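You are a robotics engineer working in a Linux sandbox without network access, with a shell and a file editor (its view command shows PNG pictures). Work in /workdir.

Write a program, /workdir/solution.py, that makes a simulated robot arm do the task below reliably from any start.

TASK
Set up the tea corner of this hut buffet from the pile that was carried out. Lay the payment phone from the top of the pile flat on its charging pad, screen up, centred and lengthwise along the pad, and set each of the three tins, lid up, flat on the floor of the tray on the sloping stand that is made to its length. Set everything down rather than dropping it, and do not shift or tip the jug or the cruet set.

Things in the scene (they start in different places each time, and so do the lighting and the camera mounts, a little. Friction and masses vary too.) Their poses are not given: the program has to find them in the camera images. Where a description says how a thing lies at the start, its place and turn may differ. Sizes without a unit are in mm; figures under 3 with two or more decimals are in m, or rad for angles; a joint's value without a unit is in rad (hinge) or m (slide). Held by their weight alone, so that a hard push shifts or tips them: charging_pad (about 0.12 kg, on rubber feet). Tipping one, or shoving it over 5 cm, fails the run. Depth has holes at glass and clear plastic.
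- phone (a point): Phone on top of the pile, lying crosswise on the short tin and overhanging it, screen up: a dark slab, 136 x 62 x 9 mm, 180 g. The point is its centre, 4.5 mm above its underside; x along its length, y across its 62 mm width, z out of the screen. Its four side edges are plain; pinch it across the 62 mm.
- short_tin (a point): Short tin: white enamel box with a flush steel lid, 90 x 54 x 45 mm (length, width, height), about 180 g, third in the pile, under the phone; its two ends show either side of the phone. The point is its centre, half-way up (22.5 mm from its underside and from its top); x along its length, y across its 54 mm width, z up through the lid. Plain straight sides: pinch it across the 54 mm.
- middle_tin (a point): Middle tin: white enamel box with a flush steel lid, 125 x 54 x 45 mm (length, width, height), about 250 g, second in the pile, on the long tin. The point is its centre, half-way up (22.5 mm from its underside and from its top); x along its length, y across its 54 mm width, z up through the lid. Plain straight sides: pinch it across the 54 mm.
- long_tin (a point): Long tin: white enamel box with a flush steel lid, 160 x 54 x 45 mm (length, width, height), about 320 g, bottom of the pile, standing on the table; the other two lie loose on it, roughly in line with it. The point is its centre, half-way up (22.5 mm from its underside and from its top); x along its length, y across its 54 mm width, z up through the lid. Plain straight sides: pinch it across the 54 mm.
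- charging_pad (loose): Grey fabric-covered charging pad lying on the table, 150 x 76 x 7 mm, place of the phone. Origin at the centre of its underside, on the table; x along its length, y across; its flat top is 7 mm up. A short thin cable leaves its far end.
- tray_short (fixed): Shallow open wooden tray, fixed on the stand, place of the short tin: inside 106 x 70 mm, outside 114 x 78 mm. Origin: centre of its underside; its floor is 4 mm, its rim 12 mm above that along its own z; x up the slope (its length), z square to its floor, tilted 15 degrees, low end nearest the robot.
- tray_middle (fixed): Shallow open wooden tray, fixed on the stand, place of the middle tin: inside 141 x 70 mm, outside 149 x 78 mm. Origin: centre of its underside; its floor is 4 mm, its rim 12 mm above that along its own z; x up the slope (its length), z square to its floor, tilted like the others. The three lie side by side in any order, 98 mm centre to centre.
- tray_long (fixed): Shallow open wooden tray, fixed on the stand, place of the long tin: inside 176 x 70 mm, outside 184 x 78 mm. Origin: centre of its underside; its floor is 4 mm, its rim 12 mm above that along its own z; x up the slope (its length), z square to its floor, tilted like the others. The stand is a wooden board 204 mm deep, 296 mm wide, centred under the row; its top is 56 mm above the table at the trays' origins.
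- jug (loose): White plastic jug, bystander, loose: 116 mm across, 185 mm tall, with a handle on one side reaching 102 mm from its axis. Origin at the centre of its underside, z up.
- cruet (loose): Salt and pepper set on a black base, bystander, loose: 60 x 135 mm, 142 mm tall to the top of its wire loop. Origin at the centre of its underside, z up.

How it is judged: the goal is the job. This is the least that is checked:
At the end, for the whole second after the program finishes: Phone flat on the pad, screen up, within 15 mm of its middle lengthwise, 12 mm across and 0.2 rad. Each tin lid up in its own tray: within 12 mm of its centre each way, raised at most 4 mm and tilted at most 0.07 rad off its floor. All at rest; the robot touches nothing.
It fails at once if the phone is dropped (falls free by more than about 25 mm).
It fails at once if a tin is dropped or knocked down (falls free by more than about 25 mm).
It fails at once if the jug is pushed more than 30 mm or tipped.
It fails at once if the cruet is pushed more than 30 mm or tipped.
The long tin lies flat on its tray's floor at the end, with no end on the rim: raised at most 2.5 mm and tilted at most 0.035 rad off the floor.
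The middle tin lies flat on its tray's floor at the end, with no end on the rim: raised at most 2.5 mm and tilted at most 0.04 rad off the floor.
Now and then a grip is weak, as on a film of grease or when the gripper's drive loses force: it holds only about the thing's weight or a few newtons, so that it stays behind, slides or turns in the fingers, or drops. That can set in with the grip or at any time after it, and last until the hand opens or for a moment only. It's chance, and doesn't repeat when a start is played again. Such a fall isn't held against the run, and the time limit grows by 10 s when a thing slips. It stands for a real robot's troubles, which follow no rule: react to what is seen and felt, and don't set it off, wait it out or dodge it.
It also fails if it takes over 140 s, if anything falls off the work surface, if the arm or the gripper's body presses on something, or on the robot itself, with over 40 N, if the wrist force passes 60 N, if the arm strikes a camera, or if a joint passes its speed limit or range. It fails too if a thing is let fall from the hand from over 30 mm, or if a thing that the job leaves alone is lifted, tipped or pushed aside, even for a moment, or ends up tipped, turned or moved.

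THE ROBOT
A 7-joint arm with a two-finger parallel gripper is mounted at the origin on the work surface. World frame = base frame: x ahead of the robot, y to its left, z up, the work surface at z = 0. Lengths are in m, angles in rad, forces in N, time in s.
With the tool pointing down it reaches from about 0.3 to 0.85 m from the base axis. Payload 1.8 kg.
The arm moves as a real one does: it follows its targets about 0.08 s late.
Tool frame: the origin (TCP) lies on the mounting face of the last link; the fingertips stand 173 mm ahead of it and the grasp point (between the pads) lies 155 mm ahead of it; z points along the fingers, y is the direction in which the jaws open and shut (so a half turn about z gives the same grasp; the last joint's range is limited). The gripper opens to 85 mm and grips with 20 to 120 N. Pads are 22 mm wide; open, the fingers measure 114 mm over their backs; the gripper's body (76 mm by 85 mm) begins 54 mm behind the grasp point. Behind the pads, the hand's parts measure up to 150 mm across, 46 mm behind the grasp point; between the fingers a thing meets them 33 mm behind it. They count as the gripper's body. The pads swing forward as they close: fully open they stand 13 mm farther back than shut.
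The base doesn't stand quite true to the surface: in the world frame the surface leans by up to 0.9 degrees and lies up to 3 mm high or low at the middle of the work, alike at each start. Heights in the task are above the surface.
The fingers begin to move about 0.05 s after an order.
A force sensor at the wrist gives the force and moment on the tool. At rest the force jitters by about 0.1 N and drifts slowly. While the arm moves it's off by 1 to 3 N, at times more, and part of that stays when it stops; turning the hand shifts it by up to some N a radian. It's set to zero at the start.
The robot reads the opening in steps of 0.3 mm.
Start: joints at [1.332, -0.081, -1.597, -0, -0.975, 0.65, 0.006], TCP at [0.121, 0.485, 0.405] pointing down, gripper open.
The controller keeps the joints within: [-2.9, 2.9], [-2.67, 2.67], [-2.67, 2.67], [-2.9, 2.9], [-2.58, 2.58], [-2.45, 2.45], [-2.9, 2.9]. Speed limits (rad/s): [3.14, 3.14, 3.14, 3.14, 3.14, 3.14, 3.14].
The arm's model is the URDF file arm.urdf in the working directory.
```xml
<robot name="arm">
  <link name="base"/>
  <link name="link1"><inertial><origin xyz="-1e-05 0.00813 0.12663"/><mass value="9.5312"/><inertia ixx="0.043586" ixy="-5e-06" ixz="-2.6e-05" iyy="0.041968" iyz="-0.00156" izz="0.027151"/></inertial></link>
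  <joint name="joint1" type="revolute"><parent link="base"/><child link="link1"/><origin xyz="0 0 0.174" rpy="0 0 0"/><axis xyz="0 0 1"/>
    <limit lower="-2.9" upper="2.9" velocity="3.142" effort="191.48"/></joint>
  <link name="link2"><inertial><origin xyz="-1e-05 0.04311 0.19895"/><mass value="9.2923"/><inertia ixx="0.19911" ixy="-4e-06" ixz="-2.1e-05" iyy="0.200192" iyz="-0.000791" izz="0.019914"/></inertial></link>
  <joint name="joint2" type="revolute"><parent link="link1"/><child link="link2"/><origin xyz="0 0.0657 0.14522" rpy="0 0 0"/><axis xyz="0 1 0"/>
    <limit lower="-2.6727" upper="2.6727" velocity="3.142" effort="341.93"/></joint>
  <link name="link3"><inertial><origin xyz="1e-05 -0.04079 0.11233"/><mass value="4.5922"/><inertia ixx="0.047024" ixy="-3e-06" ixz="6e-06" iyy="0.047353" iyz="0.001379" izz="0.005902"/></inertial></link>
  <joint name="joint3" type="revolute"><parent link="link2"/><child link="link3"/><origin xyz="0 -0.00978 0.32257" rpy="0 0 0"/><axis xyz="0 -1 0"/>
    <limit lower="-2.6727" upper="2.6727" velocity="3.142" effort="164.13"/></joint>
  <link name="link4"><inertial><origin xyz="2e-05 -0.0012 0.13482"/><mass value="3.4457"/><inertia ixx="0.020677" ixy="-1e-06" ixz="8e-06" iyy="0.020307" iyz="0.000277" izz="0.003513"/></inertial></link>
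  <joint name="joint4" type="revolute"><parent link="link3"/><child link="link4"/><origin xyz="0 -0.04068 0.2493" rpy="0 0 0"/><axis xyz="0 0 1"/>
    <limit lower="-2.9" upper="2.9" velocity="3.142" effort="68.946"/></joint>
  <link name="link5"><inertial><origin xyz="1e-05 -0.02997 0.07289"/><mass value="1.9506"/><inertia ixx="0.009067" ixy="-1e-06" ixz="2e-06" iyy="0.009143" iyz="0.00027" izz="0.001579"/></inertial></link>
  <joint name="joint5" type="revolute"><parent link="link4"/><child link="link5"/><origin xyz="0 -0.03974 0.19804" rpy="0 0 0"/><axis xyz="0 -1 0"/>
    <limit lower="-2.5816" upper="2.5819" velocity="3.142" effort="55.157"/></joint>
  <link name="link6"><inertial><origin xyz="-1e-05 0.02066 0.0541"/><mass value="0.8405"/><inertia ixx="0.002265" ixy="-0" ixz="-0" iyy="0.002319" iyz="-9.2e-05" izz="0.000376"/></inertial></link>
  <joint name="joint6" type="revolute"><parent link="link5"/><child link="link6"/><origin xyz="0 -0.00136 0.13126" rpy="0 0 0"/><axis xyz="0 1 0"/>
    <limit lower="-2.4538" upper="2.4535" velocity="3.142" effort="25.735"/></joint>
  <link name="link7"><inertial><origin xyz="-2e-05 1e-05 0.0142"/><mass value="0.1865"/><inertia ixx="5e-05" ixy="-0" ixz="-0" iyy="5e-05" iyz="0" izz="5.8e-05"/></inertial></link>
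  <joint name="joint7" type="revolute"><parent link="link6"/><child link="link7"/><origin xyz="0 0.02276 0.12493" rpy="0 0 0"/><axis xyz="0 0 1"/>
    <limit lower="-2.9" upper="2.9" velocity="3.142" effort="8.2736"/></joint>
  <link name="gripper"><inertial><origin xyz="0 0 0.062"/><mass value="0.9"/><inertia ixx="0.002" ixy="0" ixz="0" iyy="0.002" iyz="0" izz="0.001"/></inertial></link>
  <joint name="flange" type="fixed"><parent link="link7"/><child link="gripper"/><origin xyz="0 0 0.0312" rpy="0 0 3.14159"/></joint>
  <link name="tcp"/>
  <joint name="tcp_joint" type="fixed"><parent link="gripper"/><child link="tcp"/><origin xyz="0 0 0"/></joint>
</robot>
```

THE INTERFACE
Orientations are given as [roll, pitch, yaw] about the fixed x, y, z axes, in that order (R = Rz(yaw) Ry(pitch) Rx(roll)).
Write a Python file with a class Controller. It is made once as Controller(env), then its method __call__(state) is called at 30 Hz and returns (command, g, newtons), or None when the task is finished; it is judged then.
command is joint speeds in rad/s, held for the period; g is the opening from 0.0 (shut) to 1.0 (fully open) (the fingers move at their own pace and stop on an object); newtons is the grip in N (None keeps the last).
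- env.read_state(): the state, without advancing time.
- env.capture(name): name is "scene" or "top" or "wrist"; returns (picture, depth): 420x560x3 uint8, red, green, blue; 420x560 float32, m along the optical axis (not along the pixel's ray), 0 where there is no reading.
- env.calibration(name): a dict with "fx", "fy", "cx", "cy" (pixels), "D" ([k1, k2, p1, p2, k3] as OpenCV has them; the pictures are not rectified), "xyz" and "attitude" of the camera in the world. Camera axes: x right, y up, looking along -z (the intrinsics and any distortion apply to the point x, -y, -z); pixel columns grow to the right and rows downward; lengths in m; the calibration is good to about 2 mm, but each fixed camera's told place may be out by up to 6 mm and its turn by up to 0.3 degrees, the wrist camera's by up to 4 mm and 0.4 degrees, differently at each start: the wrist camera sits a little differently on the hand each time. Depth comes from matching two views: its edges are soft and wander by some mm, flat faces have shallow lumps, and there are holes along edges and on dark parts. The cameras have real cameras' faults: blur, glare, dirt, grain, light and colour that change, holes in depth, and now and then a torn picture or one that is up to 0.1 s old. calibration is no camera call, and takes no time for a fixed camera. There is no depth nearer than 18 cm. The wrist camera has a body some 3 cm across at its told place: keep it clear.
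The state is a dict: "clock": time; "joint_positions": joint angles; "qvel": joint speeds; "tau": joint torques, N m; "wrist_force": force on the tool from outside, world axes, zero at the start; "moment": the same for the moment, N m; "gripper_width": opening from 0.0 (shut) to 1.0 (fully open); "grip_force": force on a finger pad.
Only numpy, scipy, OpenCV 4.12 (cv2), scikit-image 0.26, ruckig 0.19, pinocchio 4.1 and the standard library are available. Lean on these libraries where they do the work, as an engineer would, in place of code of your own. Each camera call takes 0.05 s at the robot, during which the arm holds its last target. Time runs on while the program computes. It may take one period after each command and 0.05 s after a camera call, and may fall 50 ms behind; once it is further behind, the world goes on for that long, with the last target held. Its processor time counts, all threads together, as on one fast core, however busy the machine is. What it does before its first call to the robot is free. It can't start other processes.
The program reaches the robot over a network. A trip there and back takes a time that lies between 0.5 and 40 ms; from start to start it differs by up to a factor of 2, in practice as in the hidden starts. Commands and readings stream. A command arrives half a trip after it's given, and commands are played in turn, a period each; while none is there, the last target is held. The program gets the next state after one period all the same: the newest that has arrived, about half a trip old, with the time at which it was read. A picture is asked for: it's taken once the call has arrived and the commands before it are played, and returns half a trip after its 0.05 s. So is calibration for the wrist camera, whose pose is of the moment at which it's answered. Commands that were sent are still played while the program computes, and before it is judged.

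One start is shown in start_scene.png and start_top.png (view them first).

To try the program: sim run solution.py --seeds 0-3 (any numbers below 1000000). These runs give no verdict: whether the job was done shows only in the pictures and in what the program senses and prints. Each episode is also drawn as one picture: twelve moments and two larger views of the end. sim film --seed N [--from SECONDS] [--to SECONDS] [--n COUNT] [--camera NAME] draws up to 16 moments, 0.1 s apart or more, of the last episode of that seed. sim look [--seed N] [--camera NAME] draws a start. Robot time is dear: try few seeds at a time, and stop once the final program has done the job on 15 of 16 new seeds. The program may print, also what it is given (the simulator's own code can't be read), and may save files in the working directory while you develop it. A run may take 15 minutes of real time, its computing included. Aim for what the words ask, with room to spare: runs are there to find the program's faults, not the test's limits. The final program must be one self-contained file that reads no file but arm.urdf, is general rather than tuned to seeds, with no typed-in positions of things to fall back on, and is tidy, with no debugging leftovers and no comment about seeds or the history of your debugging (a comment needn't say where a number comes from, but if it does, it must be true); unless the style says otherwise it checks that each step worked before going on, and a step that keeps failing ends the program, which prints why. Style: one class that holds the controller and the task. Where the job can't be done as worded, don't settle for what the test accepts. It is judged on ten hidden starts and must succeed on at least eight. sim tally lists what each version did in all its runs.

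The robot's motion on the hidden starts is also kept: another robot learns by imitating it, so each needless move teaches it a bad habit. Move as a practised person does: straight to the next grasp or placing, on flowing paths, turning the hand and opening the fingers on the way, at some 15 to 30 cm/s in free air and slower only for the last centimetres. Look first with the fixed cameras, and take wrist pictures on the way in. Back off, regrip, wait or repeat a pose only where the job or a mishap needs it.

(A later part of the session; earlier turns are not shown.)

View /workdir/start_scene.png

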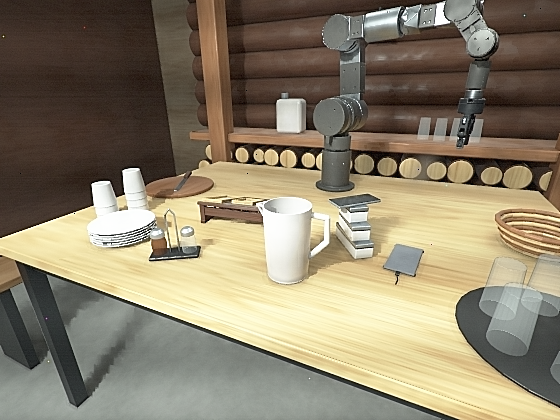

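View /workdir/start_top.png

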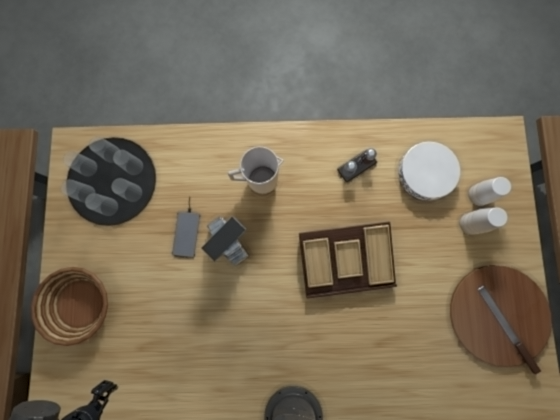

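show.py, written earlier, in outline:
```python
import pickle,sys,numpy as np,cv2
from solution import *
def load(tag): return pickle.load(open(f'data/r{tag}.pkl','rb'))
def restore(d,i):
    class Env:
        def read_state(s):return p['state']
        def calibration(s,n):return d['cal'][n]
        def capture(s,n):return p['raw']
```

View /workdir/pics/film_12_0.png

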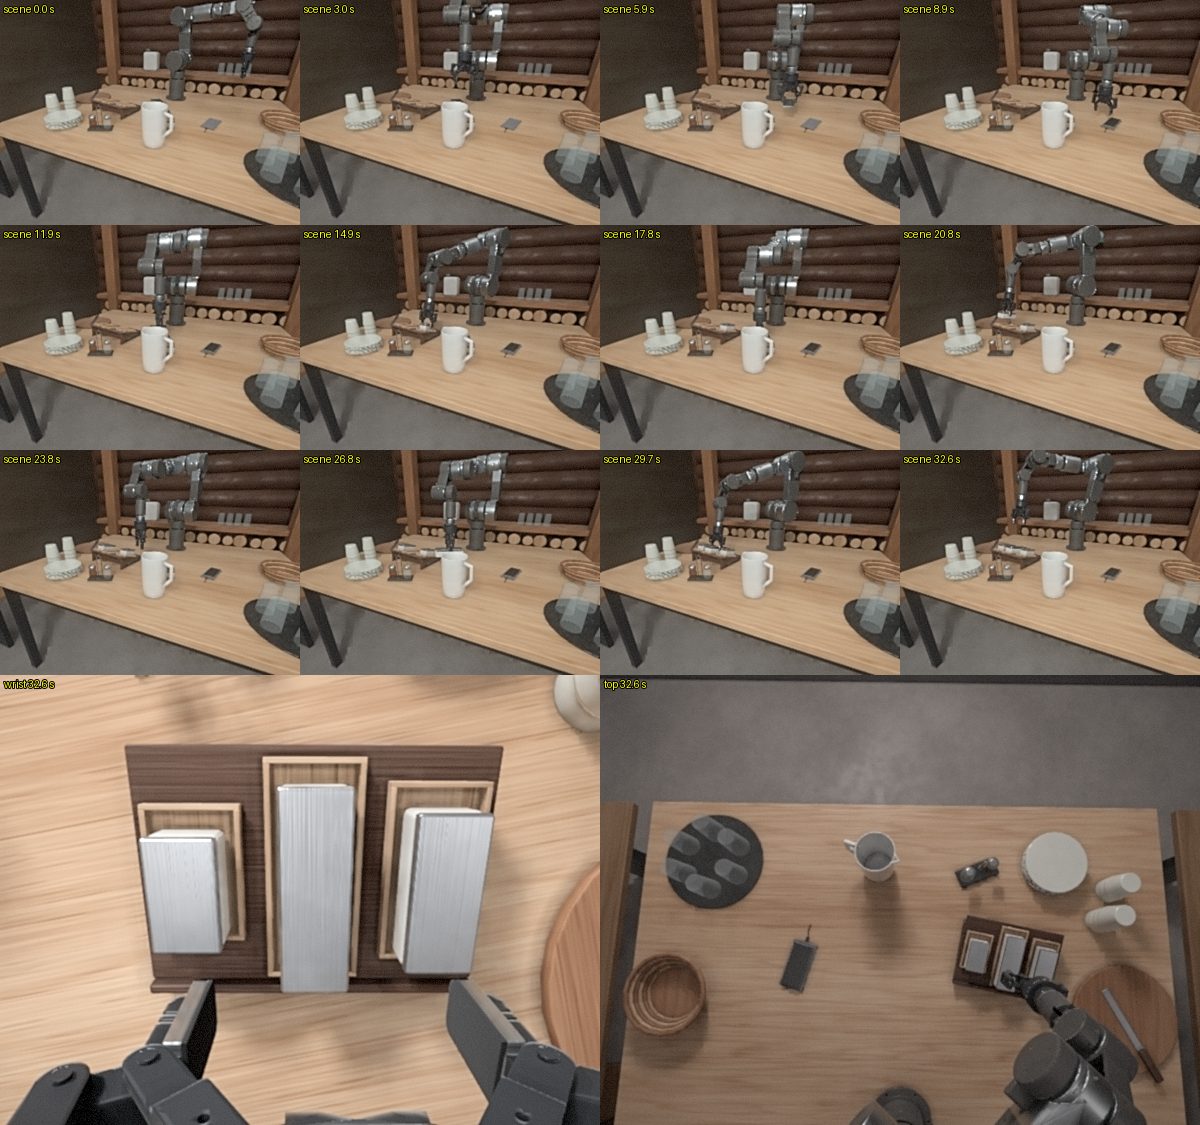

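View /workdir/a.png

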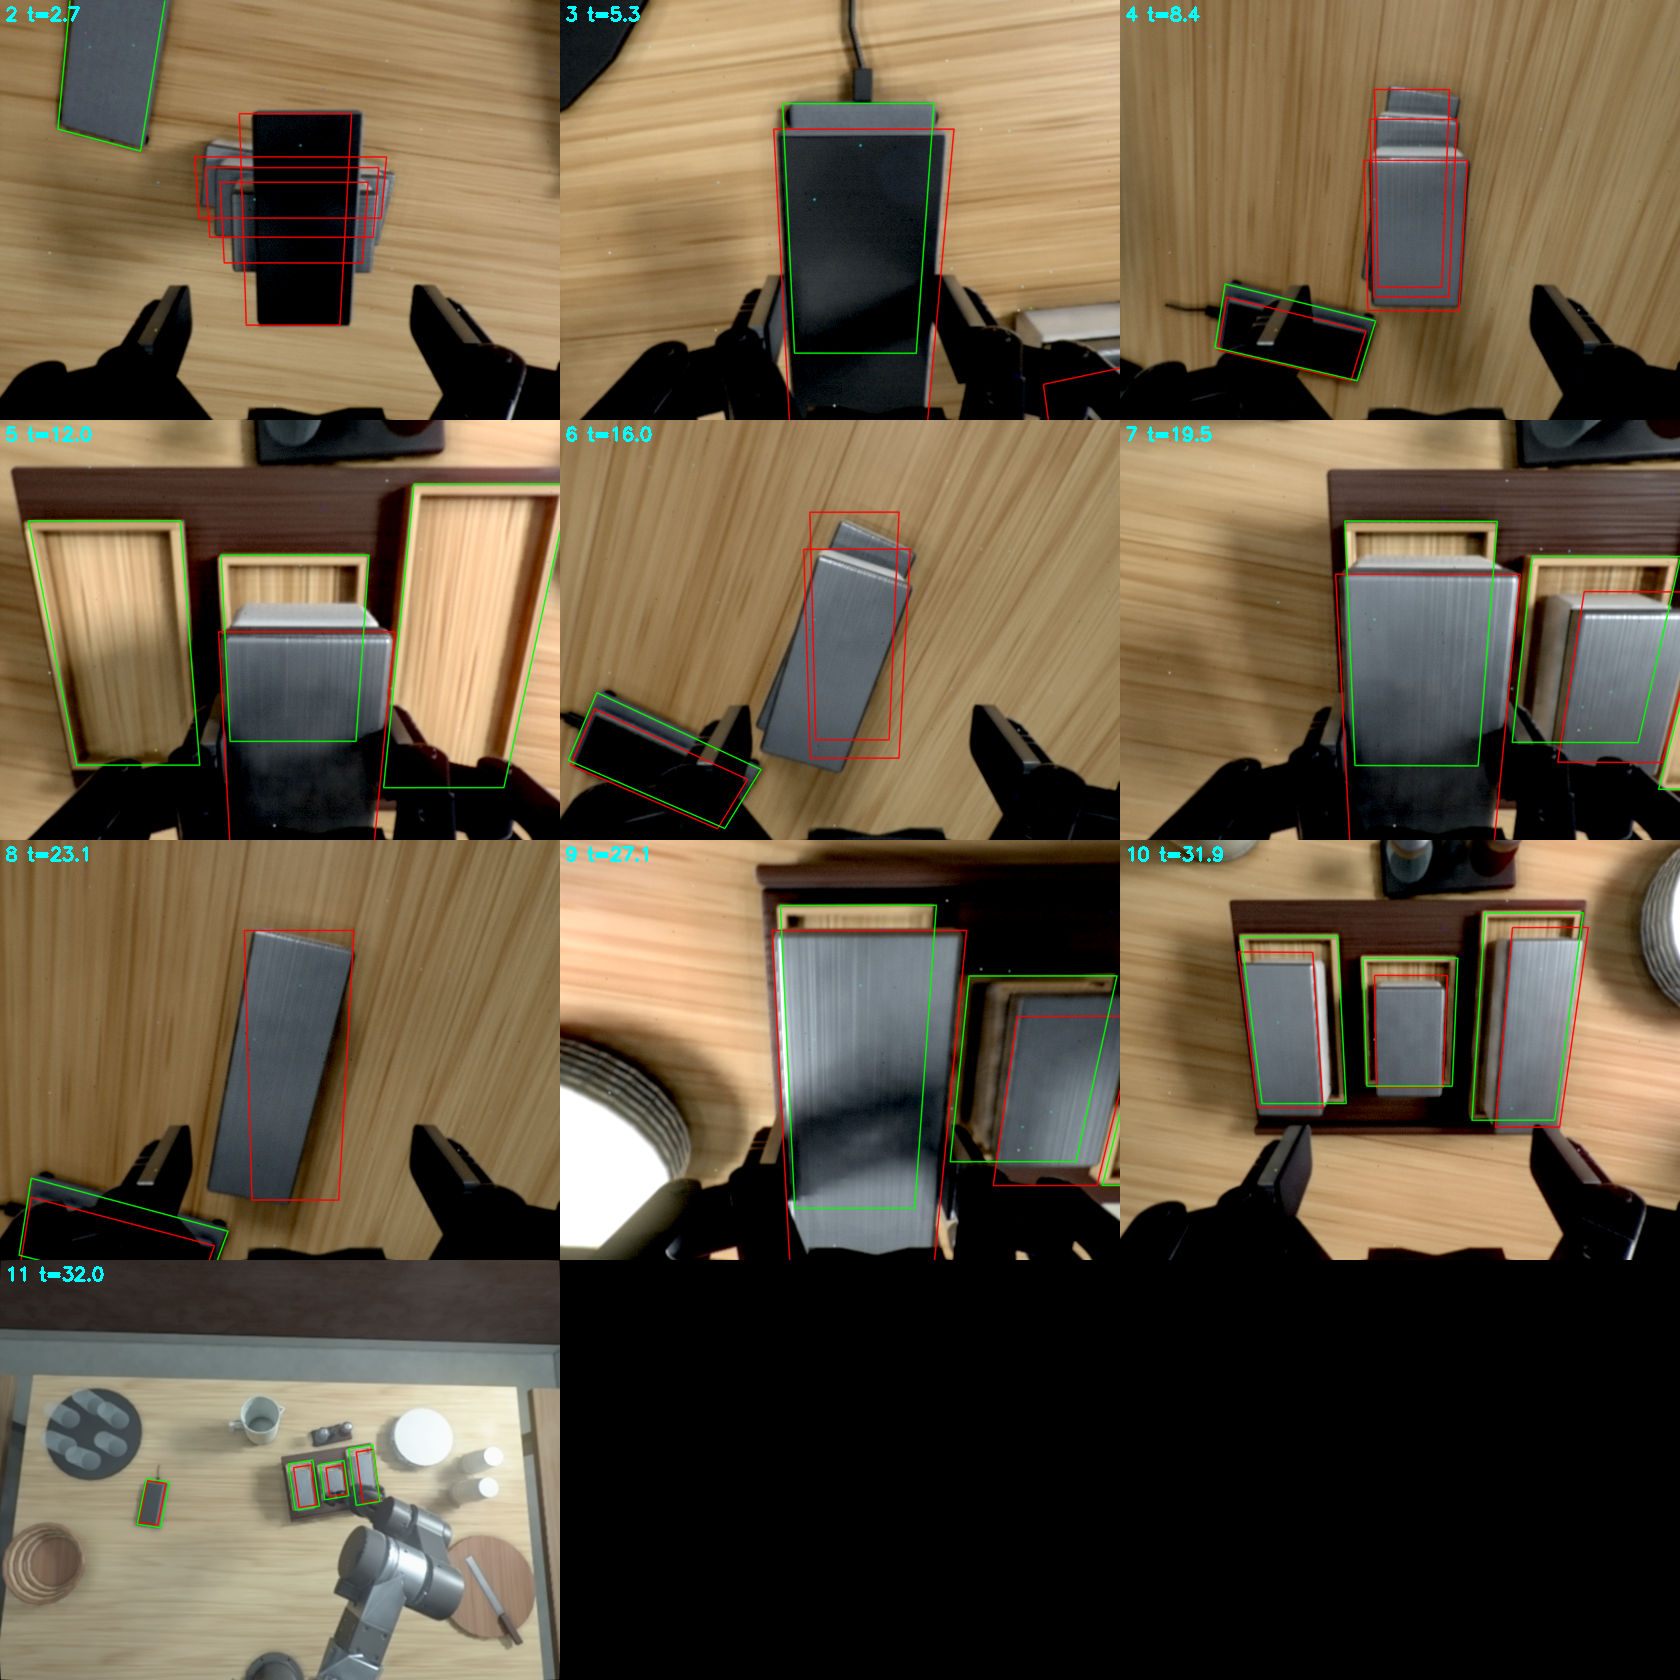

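```bash
cd /workdir; cat > plot.py <<'E'
from show import *
d=load(sys.argv[1]);log=d['log'];c,_=restore(d,2)
t=np.array([l[0]['clock'] for l in log]);P=np.array([c.hand_frame(l[0]['joint_positions'])[:3,3] for l in log])
X=np.array([l[1] for l in log])
v=np.r_[0,np.linalg.norm(np.diff(P,axis=0),axis=1)/np.maximum(np.diff(t),.02)]
F=np.array([l[0]['wrist_force'] for l in log])
S=[('speed',v,0,.4),('z',P[:,2],0,.3),('yaw',X[:,5],-3.2,3.2),('fz',F[:,2],-8,16),('width',np.array([l[0]['gripper_width']*85 for l in log]),0,90),('grip',np.array([l[0]['grip_force'] for l in log]),0,90)]
W=1800;im=np.full((150*len(S),W,3),255,np.uint8)
for k,(n,y,a,b) in enumerate(S):
    for s in range(int(t[-1])+1):
        x=int(s/t[-1]*W);cv2.line(im,(x,k*150),(x,k*150+150),(230,230,230))
        if k==0 and s%2==0:cv2.putText(im,str(s),(x,28),0,.4,(0,0,0))
    cv2.line(im,(0,k*150+149),(W,k*150+149),(0,0,0));cv2.putText(im,f'{n} {a}..{b}',(5,k*150+12),0,.5,(0,0,200))
    cv2.polylines(im,[np.c_[t/t[-1]*W,k*150+149-(np.clip(y,a,b)-a)/(b-a)*148].astype(np.int32)],False,(200,0,0),1,cv2.LINE_AA)
cv2.imwrite('b.png',im)
if len(sys.argv)>2:
    for i in np.where((t>float(sys.argv[2]))&(t<float(sys.argv[3])))[0]: print(round(t[i],2),(P[i]*1000).round(1),(X[i,:3]*1000).round(1),F[i].round(1),np.round(log[i][0]['moment'],2),S[4][1][i].round(1),S[5][1][i].round(1),log[i][4])
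E
python plot.py 57198 3.2 4.3
```

View /workdir/b.png

```text
3.23 [458.5 239.5 176.9] [459.1 240.1 162.6] [-3.6  0.  -0.9] [-0.03  0.03 -0.01] 84.9 0.0 None
3.27 [458.6 239.6 172.8] [459.1 240.1 159.6] [-4.1  0.  -0.6] [-0.02  0.02 -0.01] 84.9 0.0 None
3.3 [458.7 239.7 168.6] [459.2 240.1 157.5] [-4.3 -0.2 -0.5] [-0.01  0.03 -0.02] 84.9 0.0 None
3.33 [458.6 239.6 164.6] [459.2 240.1 156.1] [-4.5 -0.  -1.1] [-0.01  0.03 -0.01] 84.9 0.0 None
3.37 [458.3 239.5 160.9] [459.2 240.1 154.9] [-4.4 -0.1 -0.9] [-0.02  0.02 -0.01] 84.9 0.0 None
3.4 [458.  239.3 157.8] [459.2 240.1 154.1] [-4.  -0.5 -0.7] [-0.01  0.03 -0.01] 84.9 0.0 None
3.43 [457.7 239.2 155.5] [459.2 240.1 153.4] [-4.2 -0.2 -0.9] [-0.03  0.05 -0.  ] 84.9 0.0 None
3.47 [457.8 239.2 154.2] [459.2 240.1 152.8] [-4.2 -0.3 -0.8] [-0.03  0.05 -0.01] 81.6 0.0 None
3.5 [458.2 239.4 153.6] [459.2 240.2 152.2] [-4. -0. -1.] [-0.03  0.03 -0.01] 77.4 0.0 None
3.53 [458.7 239.8 153.4] [459.2 240.2 152.2] [-4.3  0.2 -0.6] [-0.02  0.03 -0.  ] 72.8 0.0 None
3.57 [459.1 240.1 153.2] [459.2 240.2 152.2] [-4.  -0.  -0.8] [-0.02  0.03 -0.01] 68.2 0.0 None
3.6 [459.4 240.1 153.1] [459.2 240.2 152.2] [-3.8 -1.7 -0.4] [-0.16  0.04  0.01] 63.7 0.0 None
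3.63 [459.6 240.2 153.8] [459.2 240.2 152.3] [-5.8 -0.9 -1.9] [-0.11  0.27 -0.  ] 59.7 56.4 phone
3.67 [461.1 240.8 154.4] [459.2 240.1 152.5] [-1.9  0.2 -0.5] [-0.   -0.24 -0.02] 59.7 54.0 phone
3.7 [460.8 241.2 153.6] [459.2 240.1 153.2] [-4.9 -0.8 25.8] [-0.26 -0.36  0.01] 59.7 57.2 phone
3.73 [460.9 241.1 153.7] [459.2 240.1 154.6] [-3.7  1.   4.7] [ 0.06 -0.05  0.02] 59.7 54.8 phone
3.77 [460.8 241.  153.8] [459.2 240.1 156.8] [-3.7  0.7  2.9] [ 0.03 -0.07 -0.01] 59.7 54.6 phone
3.8 [460.8 241.  153.8] [459.1 240.1 159.9] [-3.7  0.1  5.2] [-0.14 -0.05 -0.02] 59.7 54.8 phone
3.83 [460.8 241.  153.8] [459.1 240.1 163.6] [-3.8  0.7  3.9] [-0.   -0.03 -0.  ] 59.7 54.7 phone
3.87 [460.8 241.  153.8] [459.2 240.3 167.8] [-3.1  0.7  3.5] [-0.03 -0.17 -0.  ] 59.7 54.6 phone
3.9 [460.2 240.7 153.8] [459.5 240.9 172. ] [-2.2  1.4 -2.3] [ 0.11 -0.2  -0.01] 59.7 54.1 phone
3.93 [457.5 239.3 154.3] [460.  242.1 176.2] [-4.4 -0.1 -4.8] [-0.03  0.   -0.01] 59.7 54.2 phone
3.97 [454.6 238.  156.3] [461. 244. 180.] [-5.9 -0.8 -5.6] [-0.1   0.19 -0.01] 59.7 54.2 phone
4.0 [453.6 237.6 160.4] [462.3 246.7 183.2] [-6.5 -0.9 -4.4] [-0.12  0.25  0.  ] 59.7 54.2 phone
4.03 [455.2 238.4 166.1] [464.1 250.2 185.5] [-5.7 -0.2 -3.4] [-0.08  0.18 -0.  ] 59.7 54.2 phone
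4.07 [458.3 240.1 172.4] [466.2 254.5 186.9] [-4.1 -0.3 -1.6] [-0.1   0.05 -0.  ] 59.7 54.2 phone
4.1 [461.8 242.7 178.5] [468.7 259.6 187.2] [-3.5 -0.9 -1.8] [-0.1  -0.06 -0.01] 59.7 54.3 phone
4.13 [464.3 246.  184.2] [471.7 265.4 186.7] [-3.4 -0.8 -1. ] [-0.09 -0.02 -0.01] 59.7 54.3 phone
4.17 [466.2 249.9 188.7] [475.  272.  185.7] [-5.1 -0.8  0.1] [-0.09  0.09 -0.01] 59.7 54.3 phone
4.2 [468.4 254.3 191.4] [478.6 279.3 184.2] [-4.8 -1.2  0.3] [-0.08  0.08 -0.02] 59.7 54.3 phone
4.23 [470.9 259.3 191.9] [482.5 286.9 182.7] [-4.2 -1.6 -0.6] [-0.1   0.07 -0.01] 59.7 54.3 phone
4.27 [473.7 265.1 191. ] [486.4 294.8 181.1] [-3.9 -1.2 -0.9] [-0.11  0.06 -0.02] 59.7 54.3 phone
```

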